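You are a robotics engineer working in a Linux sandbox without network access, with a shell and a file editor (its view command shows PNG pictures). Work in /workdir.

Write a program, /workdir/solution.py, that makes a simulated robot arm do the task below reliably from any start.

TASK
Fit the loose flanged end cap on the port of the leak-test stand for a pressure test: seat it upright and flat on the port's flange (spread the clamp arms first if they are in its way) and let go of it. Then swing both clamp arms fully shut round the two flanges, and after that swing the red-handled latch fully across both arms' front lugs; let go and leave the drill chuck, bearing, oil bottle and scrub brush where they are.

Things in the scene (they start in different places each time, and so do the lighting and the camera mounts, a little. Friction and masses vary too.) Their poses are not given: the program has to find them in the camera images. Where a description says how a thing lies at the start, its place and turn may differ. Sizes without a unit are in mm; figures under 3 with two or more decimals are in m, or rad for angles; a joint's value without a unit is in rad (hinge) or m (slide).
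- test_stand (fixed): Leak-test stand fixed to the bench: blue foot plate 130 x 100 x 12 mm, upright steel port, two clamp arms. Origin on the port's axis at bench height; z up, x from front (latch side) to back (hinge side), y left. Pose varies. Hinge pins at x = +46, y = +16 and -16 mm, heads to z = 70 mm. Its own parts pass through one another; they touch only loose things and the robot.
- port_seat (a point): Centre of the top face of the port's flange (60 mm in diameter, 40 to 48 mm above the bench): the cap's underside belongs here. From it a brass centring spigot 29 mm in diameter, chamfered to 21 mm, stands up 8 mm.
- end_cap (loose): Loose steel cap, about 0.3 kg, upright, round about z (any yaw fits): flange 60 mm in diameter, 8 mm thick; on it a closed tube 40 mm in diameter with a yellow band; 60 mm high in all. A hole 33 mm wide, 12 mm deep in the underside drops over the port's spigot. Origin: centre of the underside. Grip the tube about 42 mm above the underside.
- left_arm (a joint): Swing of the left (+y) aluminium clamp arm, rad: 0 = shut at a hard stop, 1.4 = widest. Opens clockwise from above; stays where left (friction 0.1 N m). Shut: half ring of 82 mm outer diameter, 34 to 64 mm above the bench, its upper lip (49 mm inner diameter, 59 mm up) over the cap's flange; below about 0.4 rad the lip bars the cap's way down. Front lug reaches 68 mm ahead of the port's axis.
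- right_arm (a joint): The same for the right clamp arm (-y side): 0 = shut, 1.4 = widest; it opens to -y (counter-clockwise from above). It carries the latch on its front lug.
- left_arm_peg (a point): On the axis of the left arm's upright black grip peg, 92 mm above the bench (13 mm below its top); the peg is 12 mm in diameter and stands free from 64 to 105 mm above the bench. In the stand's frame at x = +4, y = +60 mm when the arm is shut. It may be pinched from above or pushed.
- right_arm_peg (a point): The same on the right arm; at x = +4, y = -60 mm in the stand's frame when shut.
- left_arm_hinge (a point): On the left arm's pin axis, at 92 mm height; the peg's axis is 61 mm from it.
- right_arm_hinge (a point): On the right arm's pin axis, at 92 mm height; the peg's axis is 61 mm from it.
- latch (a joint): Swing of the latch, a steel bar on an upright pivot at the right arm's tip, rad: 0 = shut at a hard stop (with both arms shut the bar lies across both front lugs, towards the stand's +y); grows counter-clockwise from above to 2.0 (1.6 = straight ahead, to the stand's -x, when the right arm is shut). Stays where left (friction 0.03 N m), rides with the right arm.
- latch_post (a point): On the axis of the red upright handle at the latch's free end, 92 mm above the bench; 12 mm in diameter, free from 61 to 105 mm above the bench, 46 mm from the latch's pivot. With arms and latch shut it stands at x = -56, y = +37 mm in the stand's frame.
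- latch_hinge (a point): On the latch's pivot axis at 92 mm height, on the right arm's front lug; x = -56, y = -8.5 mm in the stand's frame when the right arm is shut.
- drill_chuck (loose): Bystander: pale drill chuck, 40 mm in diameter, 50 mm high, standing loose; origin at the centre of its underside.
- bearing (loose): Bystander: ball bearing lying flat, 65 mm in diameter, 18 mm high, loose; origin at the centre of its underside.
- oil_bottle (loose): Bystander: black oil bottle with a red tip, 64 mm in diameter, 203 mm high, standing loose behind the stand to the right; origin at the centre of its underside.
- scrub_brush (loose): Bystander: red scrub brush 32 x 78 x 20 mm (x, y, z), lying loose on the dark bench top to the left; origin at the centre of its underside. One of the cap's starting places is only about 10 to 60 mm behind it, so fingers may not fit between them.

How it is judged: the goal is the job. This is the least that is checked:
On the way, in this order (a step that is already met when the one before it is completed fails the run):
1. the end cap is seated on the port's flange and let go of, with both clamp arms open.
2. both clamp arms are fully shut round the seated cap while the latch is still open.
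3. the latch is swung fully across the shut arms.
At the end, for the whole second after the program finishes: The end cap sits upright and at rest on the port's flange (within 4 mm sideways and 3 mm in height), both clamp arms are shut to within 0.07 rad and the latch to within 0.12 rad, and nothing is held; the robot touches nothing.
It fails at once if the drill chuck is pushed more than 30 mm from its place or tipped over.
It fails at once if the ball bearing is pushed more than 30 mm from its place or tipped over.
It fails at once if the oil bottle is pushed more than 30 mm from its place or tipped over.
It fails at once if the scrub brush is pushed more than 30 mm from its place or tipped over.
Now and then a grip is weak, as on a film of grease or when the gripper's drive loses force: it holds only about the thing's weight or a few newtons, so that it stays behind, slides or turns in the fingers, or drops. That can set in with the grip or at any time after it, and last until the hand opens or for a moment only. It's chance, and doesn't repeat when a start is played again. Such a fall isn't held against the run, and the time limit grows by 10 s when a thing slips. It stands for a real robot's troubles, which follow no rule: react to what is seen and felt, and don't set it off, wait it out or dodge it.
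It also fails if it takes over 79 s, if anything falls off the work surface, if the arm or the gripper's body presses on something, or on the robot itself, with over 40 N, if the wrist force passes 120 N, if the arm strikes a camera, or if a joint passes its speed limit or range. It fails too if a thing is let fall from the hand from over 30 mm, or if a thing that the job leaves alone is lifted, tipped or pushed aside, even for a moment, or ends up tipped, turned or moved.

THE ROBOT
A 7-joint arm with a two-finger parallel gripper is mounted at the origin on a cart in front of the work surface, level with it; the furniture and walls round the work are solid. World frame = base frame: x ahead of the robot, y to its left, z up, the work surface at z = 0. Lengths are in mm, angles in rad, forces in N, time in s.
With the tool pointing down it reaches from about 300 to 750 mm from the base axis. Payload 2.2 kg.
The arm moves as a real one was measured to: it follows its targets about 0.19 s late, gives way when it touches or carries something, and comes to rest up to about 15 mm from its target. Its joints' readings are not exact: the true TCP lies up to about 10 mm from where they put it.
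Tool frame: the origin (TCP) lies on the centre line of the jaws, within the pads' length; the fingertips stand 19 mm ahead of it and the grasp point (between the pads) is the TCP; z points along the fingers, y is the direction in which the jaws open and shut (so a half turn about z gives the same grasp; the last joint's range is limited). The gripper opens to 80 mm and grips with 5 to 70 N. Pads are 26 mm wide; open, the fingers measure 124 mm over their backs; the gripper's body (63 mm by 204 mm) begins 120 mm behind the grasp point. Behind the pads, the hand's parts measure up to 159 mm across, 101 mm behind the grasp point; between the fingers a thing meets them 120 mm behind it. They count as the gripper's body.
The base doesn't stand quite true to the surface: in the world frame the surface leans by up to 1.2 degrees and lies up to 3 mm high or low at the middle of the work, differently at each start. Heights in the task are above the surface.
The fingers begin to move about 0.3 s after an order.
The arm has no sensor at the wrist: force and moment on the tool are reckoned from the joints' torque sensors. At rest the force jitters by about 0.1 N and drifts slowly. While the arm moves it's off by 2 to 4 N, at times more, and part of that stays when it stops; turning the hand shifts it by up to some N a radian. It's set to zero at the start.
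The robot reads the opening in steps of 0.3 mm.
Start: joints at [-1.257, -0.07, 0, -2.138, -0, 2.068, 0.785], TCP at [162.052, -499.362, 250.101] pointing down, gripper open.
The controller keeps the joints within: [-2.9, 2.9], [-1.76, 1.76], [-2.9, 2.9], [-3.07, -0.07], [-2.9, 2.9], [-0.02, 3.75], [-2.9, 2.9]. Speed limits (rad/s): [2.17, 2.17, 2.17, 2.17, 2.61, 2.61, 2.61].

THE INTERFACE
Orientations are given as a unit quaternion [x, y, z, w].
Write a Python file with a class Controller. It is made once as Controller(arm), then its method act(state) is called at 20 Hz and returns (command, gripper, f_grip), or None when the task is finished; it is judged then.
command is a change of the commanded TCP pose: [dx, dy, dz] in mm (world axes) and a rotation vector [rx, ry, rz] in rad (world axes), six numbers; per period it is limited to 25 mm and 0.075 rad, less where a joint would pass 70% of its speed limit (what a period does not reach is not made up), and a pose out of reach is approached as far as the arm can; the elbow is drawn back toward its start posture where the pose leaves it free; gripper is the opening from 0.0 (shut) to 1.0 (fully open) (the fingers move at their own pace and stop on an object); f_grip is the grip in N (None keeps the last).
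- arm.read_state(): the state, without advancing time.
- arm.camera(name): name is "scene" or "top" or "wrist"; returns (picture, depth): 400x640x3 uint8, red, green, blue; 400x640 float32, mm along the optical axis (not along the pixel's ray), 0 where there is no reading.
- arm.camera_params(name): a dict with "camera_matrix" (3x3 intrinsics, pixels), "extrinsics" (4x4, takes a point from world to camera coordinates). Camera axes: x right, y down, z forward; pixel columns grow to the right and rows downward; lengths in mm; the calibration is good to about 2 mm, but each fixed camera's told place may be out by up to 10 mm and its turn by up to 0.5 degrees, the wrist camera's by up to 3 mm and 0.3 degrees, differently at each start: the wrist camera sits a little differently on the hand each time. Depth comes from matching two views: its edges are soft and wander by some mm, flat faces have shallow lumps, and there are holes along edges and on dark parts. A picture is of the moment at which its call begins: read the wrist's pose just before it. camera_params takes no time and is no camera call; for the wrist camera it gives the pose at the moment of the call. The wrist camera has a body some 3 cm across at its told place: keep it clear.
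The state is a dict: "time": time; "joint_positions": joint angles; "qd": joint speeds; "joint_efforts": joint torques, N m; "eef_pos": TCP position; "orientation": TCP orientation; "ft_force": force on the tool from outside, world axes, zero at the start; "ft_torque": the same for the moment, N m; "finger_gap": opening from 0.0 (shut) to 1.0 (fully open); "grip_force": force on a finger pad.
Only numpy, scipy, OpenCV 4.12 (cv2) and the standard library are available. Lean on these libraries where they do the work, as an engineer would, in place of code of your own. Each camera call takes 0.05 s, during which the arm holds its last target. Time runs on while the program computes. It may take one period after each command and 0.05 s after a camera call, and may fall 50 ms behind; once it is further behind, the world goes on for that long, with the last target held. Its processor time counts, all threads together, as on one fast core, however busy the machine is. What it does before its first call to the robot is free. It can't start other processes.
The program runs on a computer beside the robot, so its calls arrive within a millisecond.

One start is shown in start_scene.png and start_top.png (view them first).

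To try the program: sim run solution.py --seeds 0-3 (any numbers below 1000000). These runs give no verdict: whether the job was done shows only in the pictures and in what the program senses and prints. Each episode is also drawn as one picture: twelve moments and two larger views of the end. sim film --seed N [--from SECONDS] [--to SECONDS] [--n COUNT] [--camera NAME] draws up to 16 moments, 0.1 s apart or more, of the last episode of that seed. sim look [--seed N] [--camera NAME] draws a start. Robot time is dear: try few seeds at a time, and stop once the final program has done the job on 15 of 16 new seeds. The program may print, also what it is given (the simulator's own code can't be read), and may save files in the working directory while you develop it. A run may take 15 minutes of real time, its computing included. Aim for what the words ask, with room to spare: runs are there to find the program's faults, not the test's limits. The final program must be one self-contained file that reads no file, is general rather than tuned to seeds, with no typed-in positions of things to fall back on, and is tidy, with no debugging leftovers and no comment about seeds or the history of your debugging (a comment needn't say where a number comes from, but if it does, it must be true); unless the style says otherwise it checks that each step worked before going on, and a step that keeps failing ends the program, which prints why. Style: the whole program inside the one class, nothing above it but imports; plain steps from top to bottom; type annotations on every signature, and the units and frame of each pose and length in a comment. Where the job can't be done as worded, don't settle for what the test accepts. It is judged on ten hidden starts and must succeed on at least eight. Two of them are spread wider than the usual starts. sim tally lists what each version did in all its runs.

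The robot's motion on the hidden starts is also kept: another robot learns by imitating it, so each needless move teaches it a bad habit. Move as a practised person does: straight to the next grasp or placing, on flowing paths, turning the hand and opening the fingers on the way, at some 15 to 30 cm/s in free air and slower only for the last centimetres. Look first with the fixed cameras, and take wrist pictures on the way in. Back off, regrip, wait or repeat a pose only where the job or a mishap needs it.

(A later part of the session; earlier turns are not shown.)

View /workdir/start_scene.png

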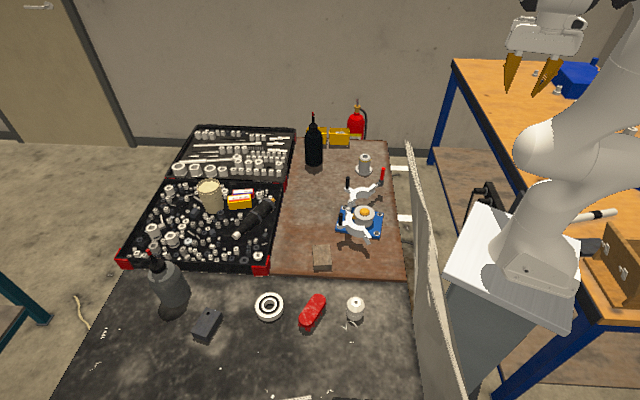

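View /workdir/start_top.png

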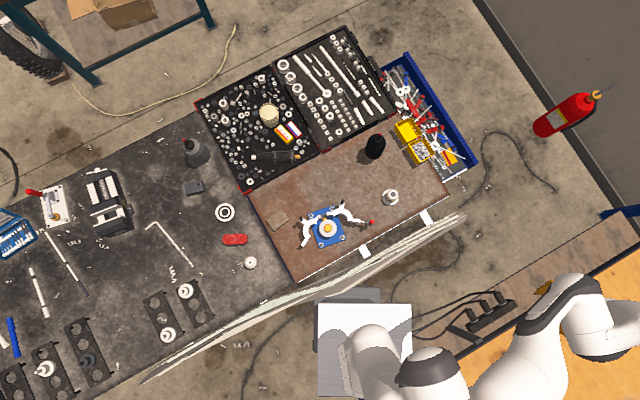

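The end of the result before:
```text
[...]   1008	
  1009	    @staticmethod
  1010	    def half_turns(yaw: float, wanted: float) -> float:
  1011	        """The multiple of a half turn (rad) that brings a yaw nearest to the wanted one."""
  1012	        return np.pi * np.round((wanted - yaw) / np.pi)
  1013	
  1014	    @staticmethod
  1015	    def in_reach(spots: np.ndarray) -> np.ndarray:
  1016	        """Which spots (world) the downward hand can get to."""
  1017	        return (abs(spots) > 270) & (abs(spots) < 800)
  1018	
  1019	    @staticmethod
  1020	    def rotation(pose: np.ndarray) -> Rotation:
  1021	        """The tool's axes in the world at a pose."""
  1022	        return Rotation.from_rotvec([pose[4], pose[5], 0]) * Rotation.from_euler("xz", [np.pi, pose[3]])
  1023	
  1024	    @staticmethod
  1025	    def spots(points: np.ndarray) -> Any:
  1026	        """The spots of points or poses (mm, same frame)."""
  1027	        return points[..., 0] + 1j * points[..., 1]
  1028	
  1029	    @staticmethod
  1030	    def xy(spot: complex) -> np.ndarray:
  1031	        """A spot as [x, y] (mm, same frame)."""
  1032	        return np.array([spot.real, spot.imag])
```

```bash
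cd /workdir && export OPENBLAS_NUM_THREADS=1; python3 dev/many.py | cut -c1-230 | awk '{ $0=$0 } /FAIL|True|0\.35|0\.7\)|6\.0\)/' ; sim run solution.py --seeds 200-203
```

```text
128: (569+51j) -0.02 [0.41 0.95 1.65] [536. 174.] misfit 0.0/0.0 grasp -0.86 room 23 push room [30. 18. 60.] peg-bottle 37 [0.72, ('right', True, 0.0, 0.0)] 0.014 0.21 tips 10 seat room 47
134: (544-3j)  0.22 [0.56 0.98 1.65] [499. 180.] misfit 0.0/0.0 grasp 0.48 room 21 push room [56. 16. 59.] peg-bottle 35 [0.9, ('right', True, 0.0, 0.0)] 0.013 0.21 tips 14 seat room 41
118: (560+103j) -0.20 [0.76 0.8  1.55] [ 515. -138.] misfit 0.0/0.0 grasp -0.23 room 24 push room [32. 23. 57.] peg-bottle 49 [('right', True, 0.0, 0.0)] 0.014 0.19 tips 11 seat room 49
119: (580+91j) -0.24 [0.93 0.79 1.48] [427. 197.] misfit 0.0/0.0 grasp 0.10 room 49 push room [29. 29. 58.] peg-bottle 42 [('right', True, 0.0, 0.0)] 0.012 0.19 tips 10 seat room 32
102: (588+13j) -0.14 [0.85 0.94 1.65] [500. 507.] misfit 0.0/0.0 grasp 0.33 room 20 push room [32. 12. 55.] peg-bottle 53 [('right', False, 0.35, 0.0)] 0.008 0.18 tips 12 seat room 32
seed 200: ran (20.19 s, 0.24 s of it while the program computed)
  peaks (forces smoothed over 0.04 s; joint_speed as a share of its limit): {'wrist_N': 9.01, 'joint_speed': 0.47}
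  printed:
    Done: cap seated, arms and latch shut.
seed 201: ran (18.17 s, 0.22 s of it while the program computed)
  peaks (forces smoothed over 0.04 s; joint_speed as a share of its limit): {'wrist_N': 9.92, 'joint_speed': 0.47}
  printed:
    Done: cap seated, arms and latch shut.
seed 202: ran (20.91 s, 0.21 s of it while the program computed)
  peaks (forces smoothed over 0.04 s; joint_speed as a share of its limit): {'wrist_N': 8.95, 'joint_speed': 0.47}
  printed:
    Done: cap seated, arms and latch shut.
seed 203: ran (21.52 s, 0.23 s of it while the program computed)
  peaks (forces smoothed over 0.04 s; joint_speed as a share of its limit): {'wrist_N': 8.55, 'joint_speed': 0.48}
  printed:
    Done: cap seated, arms and latch shut.
seed 200 drawn, picture: /workdir/pics/film_91_200.png
seed 201 drawn, picture: /workdir/pics/film_91_201.png
seed 202 drawn, picture: /workdir/pics/film_91_202.png
seed 203 drawn, picture: /workdir/pics/film_91_203.png
4 run
```

```bash
cd /workdir && cat > dev/ends.py <<'EOF'
import sys,glob,cv2,numpy as np,os
T=[]
for s in sys.argv[1:]:
    f=max(glob.glob('pics/film_*_%s.png'%s),key=os.path.getmtime);I=cv2.imread(f)
    a=cv2.resize(I[0:225,0:300][50:200,20:220],(400,300));b=cv2.resize(I[450:675,900:1200][50:200,20:220],(400,300));w=cv2.resize(I[675:,:600],(400,300))
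    J=np.hstack([a,b,w]);cv2.putText(J,s,(5,290),0,.9,(0,255,0),2);T.append(J)
cv2.imwrite('pics/ends.png',np.vstack(T))
EOF
python3 dev/ends.py 200 201 202 203; sim tally | tail -2
```

View /workdir/pics/ends.png

```text
version 19, dev/_run.py: 2 runs, on seeds 28-29; peak wrist force 29 N, highest fall 34 mm, largest shift of a thing to be left alone 20 mm
version 20, solution.py as it stands: 4 runs, on seeds 200-203; peak wrist force 10 N, highest fall 0 mm, largest shift of a thing to be left alone 0 mm
```

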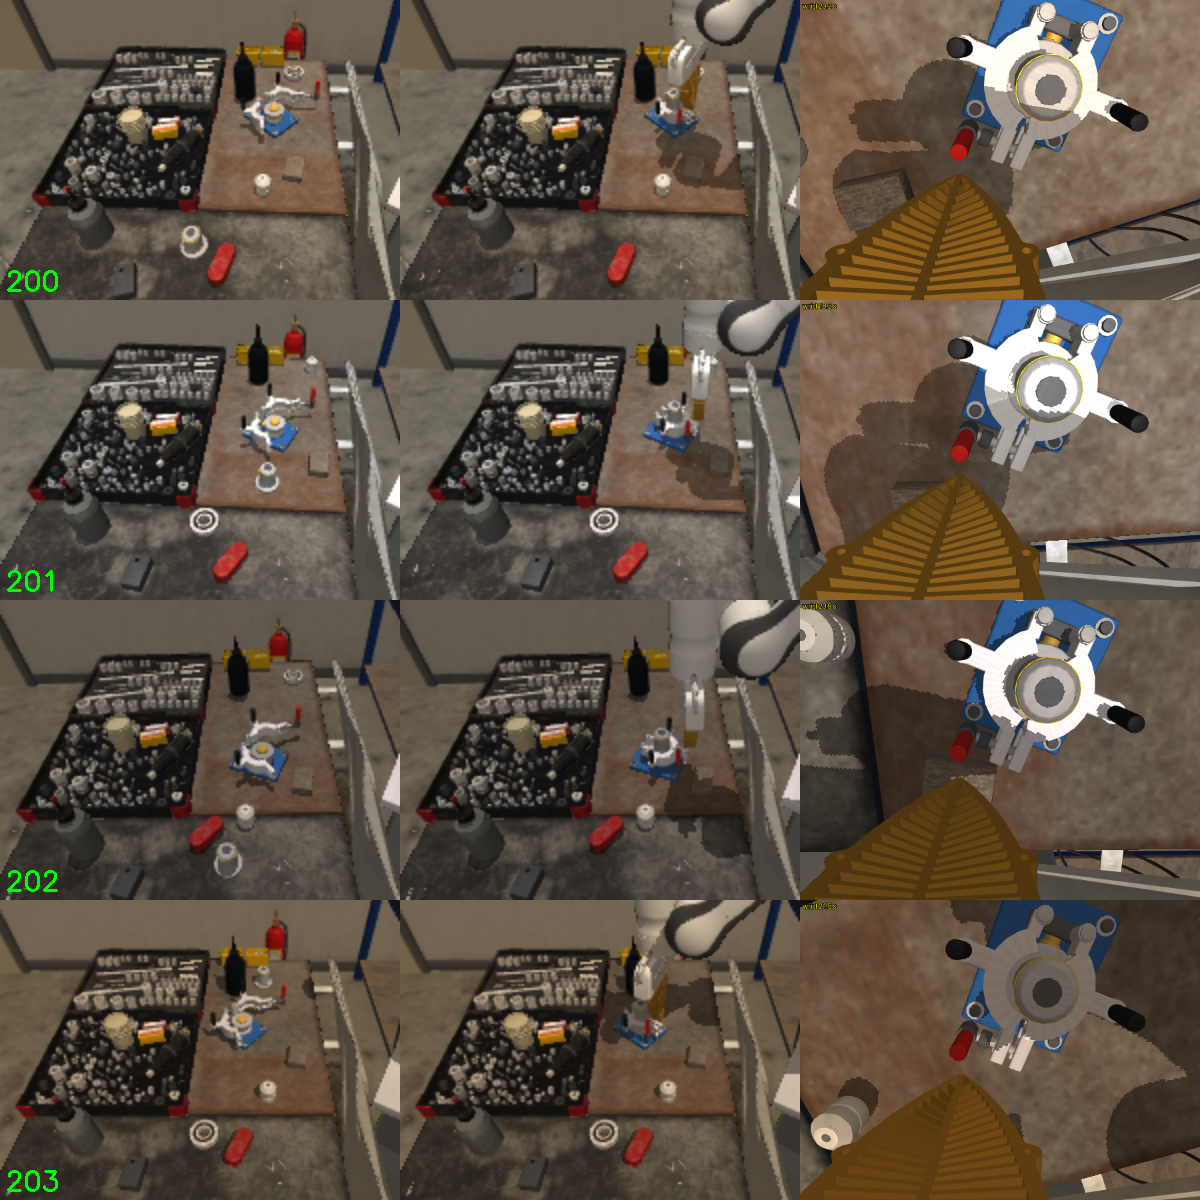

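```bash
cd /workdir && sim run solution.py --seeds 204-209 | grep -v drawn; python3 dev/ends.py 204 205 206 207 208 209; sim tally | tail -1
```

View /workdir/pics/ends.png

```text
seed 204: ran (20.77 s, 0.17 s of it while the program computed)
  peaks (forces smoothed over 0.04 s; joint_speed as a share of its limit): {'wrist_N': 8.51, 'joint_speed': 0.44}
  printed:
    Done: cap seated, arms and latch shut.
seed 205: ran (18.81 s, 0.21 s of it while the program computed)
  peaks (forces smoothed over 0.04 s; joint_speed as a share of its limit): {'wrist_N': 7.83, 'joint_speed': 0.46}
  printed:
    Done: cap seated, arms and latch shut.
seed 206: ran (18.76 s, 0.21 s of it while the program computed)
  peaks (forces smoothed over 0.04 s; joint_speed as a share of its limit): {'wrist_N': 8.58, 'joint_speed': 0.52}
  printed:
    Done: cap seated, arms and latch shut.
seed 207: ran (19.58 s, 0.18 s of it while the program computed)
  peaks (forces smoothed over 0.04 s; joint_speed as a share of its limit): {'wrist_N': 9.44, 'joint_speed': 0.5}
  printed:
    Done: cap seated, arms and latch shut.
seed 208: ran (18.19 s, 0.14 s of it while the program computed)
  peaks (forces smoothed over 0.04 s; joint_speed as a share of its limit): {'wrist_N': 10.69, 'joint_speed': 0.5}
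  printed:
    Done: cap seated, arms and latch shut.
seed 209: ran (21.17 s, 0.17 s of it while the program computed)
  peaks (forces smoothed over 0.04 s; joint_speed as a share of its limit): {'wrist_N': 9.35, 'joint_speed': 0.5}
  printed:
    Done: cap seated, arms and latch shut.
6 run
version 20, solution.py as it stands: 10 runs, on seeds 200-209; peak wrist force 11 N, highest fall 0 mm, largest shift of a thing to be left alone 0 mm
```

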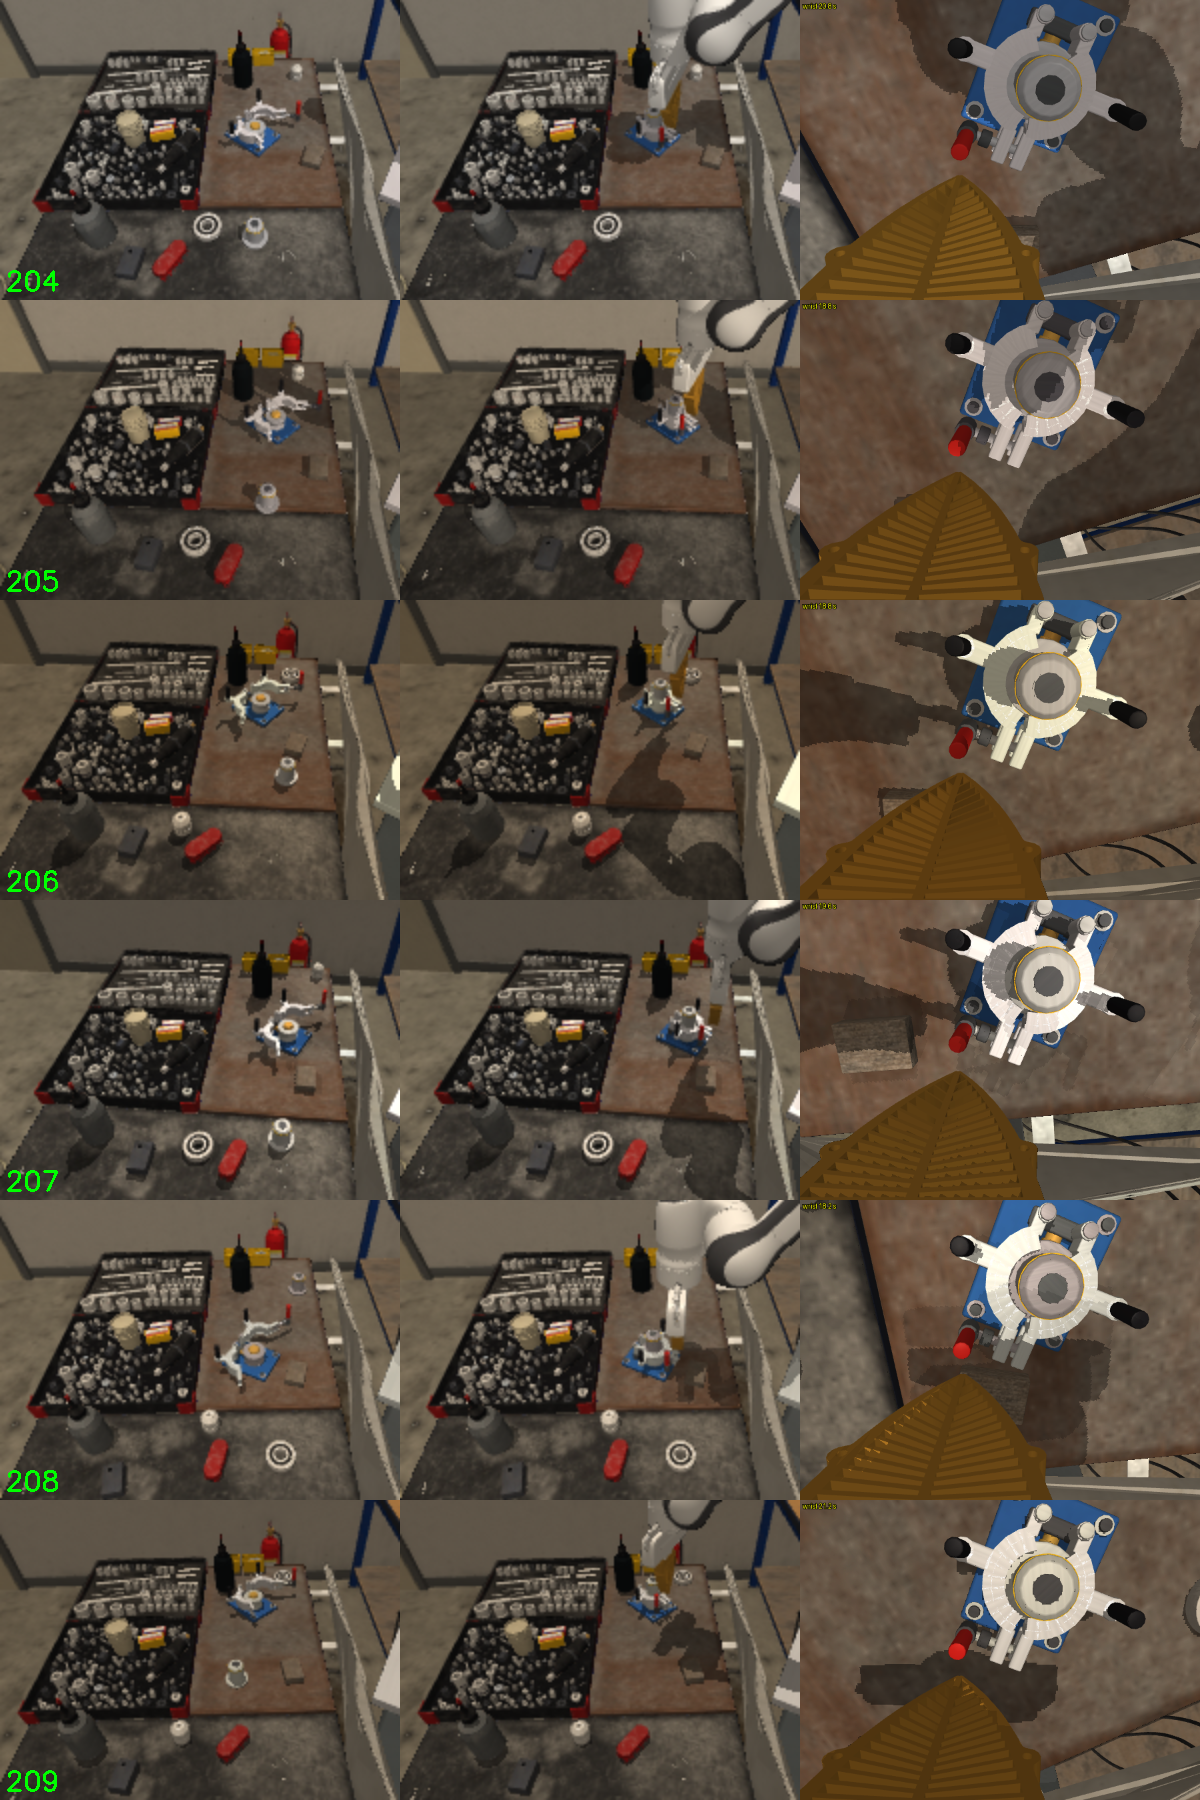

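```bash
cd /workdir && sim run solution.py --seeds 210-215 | grep -v drawn; python3 dev/ends.py 210 211 212 213 214 215; sim tally | tail -1
```

View /workdir/pics/ends.png

```text
seed 210: ran (22.41 s, 0.21 s of it while the program computed)
  peaks (forces smoothed over 0.04 s; joint_speed as a share of its limit): {'wrist_N': 7.64, 'joint_speed': 0.5}
  printed:
    Done: cap seated, arms and latch shut.
seed 211: ran (20.21 s, 0.21 s of it while the program computed)
  peaks (forces smoothed over 0.04 s; joint_speed as a share of its limit): {'wrist_N': 8.19, 'joint_speed': 0.54}
  printed:
    Done: cap seated, arms and latch shut.
seed 212: ran (22.1 s, 0.2 s of it while the program computed)
  peaks (forces smoothed over 0.04 s; joint_speed as a share of its limit): {'wrist_N': 8.27, 'joint_speed': 0.55}
  printed:
    Done: cap seated, arms and latch shut.
seed 213: ran (17.82 s, 0.23 s of it while the program computed)
  peaks (forces smoothed over 0.04 s; joint_speed as a share of its limit): {'wrist_N': 9.53, 'joint_speed': 0.5}
  printed:
    Done: cap seated, arms and latch shut.
seed 214: ran (18.41 s, 0.16 s of it while the program computed)
  peaks (forces smoothed over 0.04 s; joint_speed as a share of its limit): {'wrist_N': 8.07, 'joint_speed': 0.54}
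  printed:
    Done: cap seated, arms and latch shut.
seed 215: ran (17.41 s, 0.16 s of it while the program computed)
  peaks (forces smoothed over 0.04 s; joint_speed as a share of its limit): {'wrist_N': 10.26, 'joint_speed': 0.51}
  printed:
    Done: cap seated, arms and latch shut.
6 run
version 20, solution.py as it stands: 16 runs, on seeds 200-215; peak wrist force 11 N, highest fall 0 mm, largest shift of a thing to be left alone 0 mm
```

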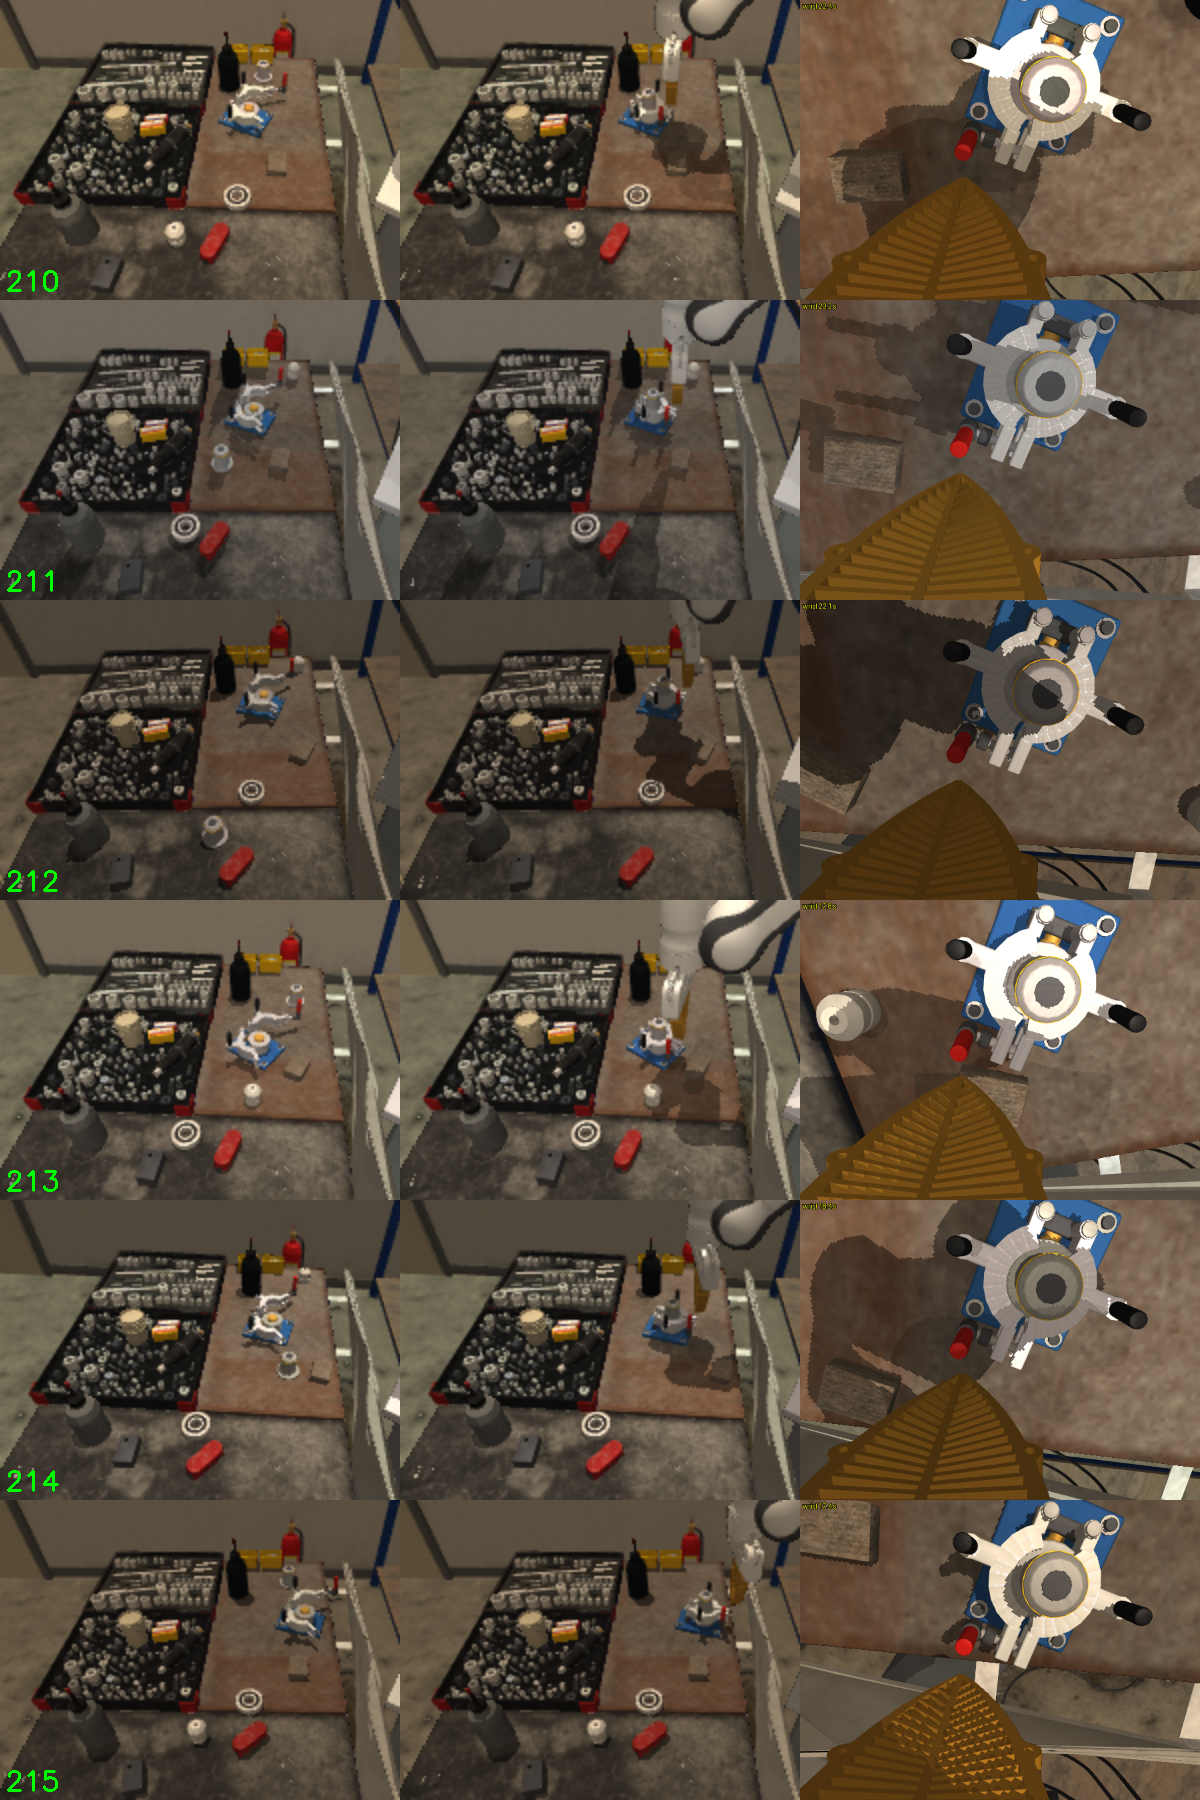

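```bash
cd /workdir && python3 - <<'EOF'
import ast,re
s=open('solution.py').read();t=ast.parse(s)
print([type(n).__name__ for n in t.body])
print('unannotated',[f.name for f in ast.walk(t) if isinstance(f,ast.FunctionDef) and (f.returns is None or any(a.annotation is None and a.arg!='self' for a in f.args.args))])
names=[f.name for f in t.body[-1].body if isinstance(f,ast.FunctionDef)]+re.findall(r'\b[A-Z][A-Z_]{2,}\b',s)
print('used once',sorted({n for n in names if len(re.findall(r'\b%s\b'%n,s))<2}))
print('leftovers',re.findall(r'(?i)seed|debug|pickle|open\(|todo',s))
EOF
sim tally | tail -1
```

```text
['ImportFrom', 'ImportFrom', 'ImportFrom', 'ImportFrom', 'Import', 'Import', 'ImportFrom', 'ImportFrom', 'ImportFrom', 'ImportFrom', 'ClassDef']
unannotated []
used once ['__init__', 'act']
leftovers []
version 20, solution.py as it stands: 16 runs, on seeds 200-215; peak wrist force 11 N, highest fall 0 mm, largest shift of a thing to be left alone 0 mm
```

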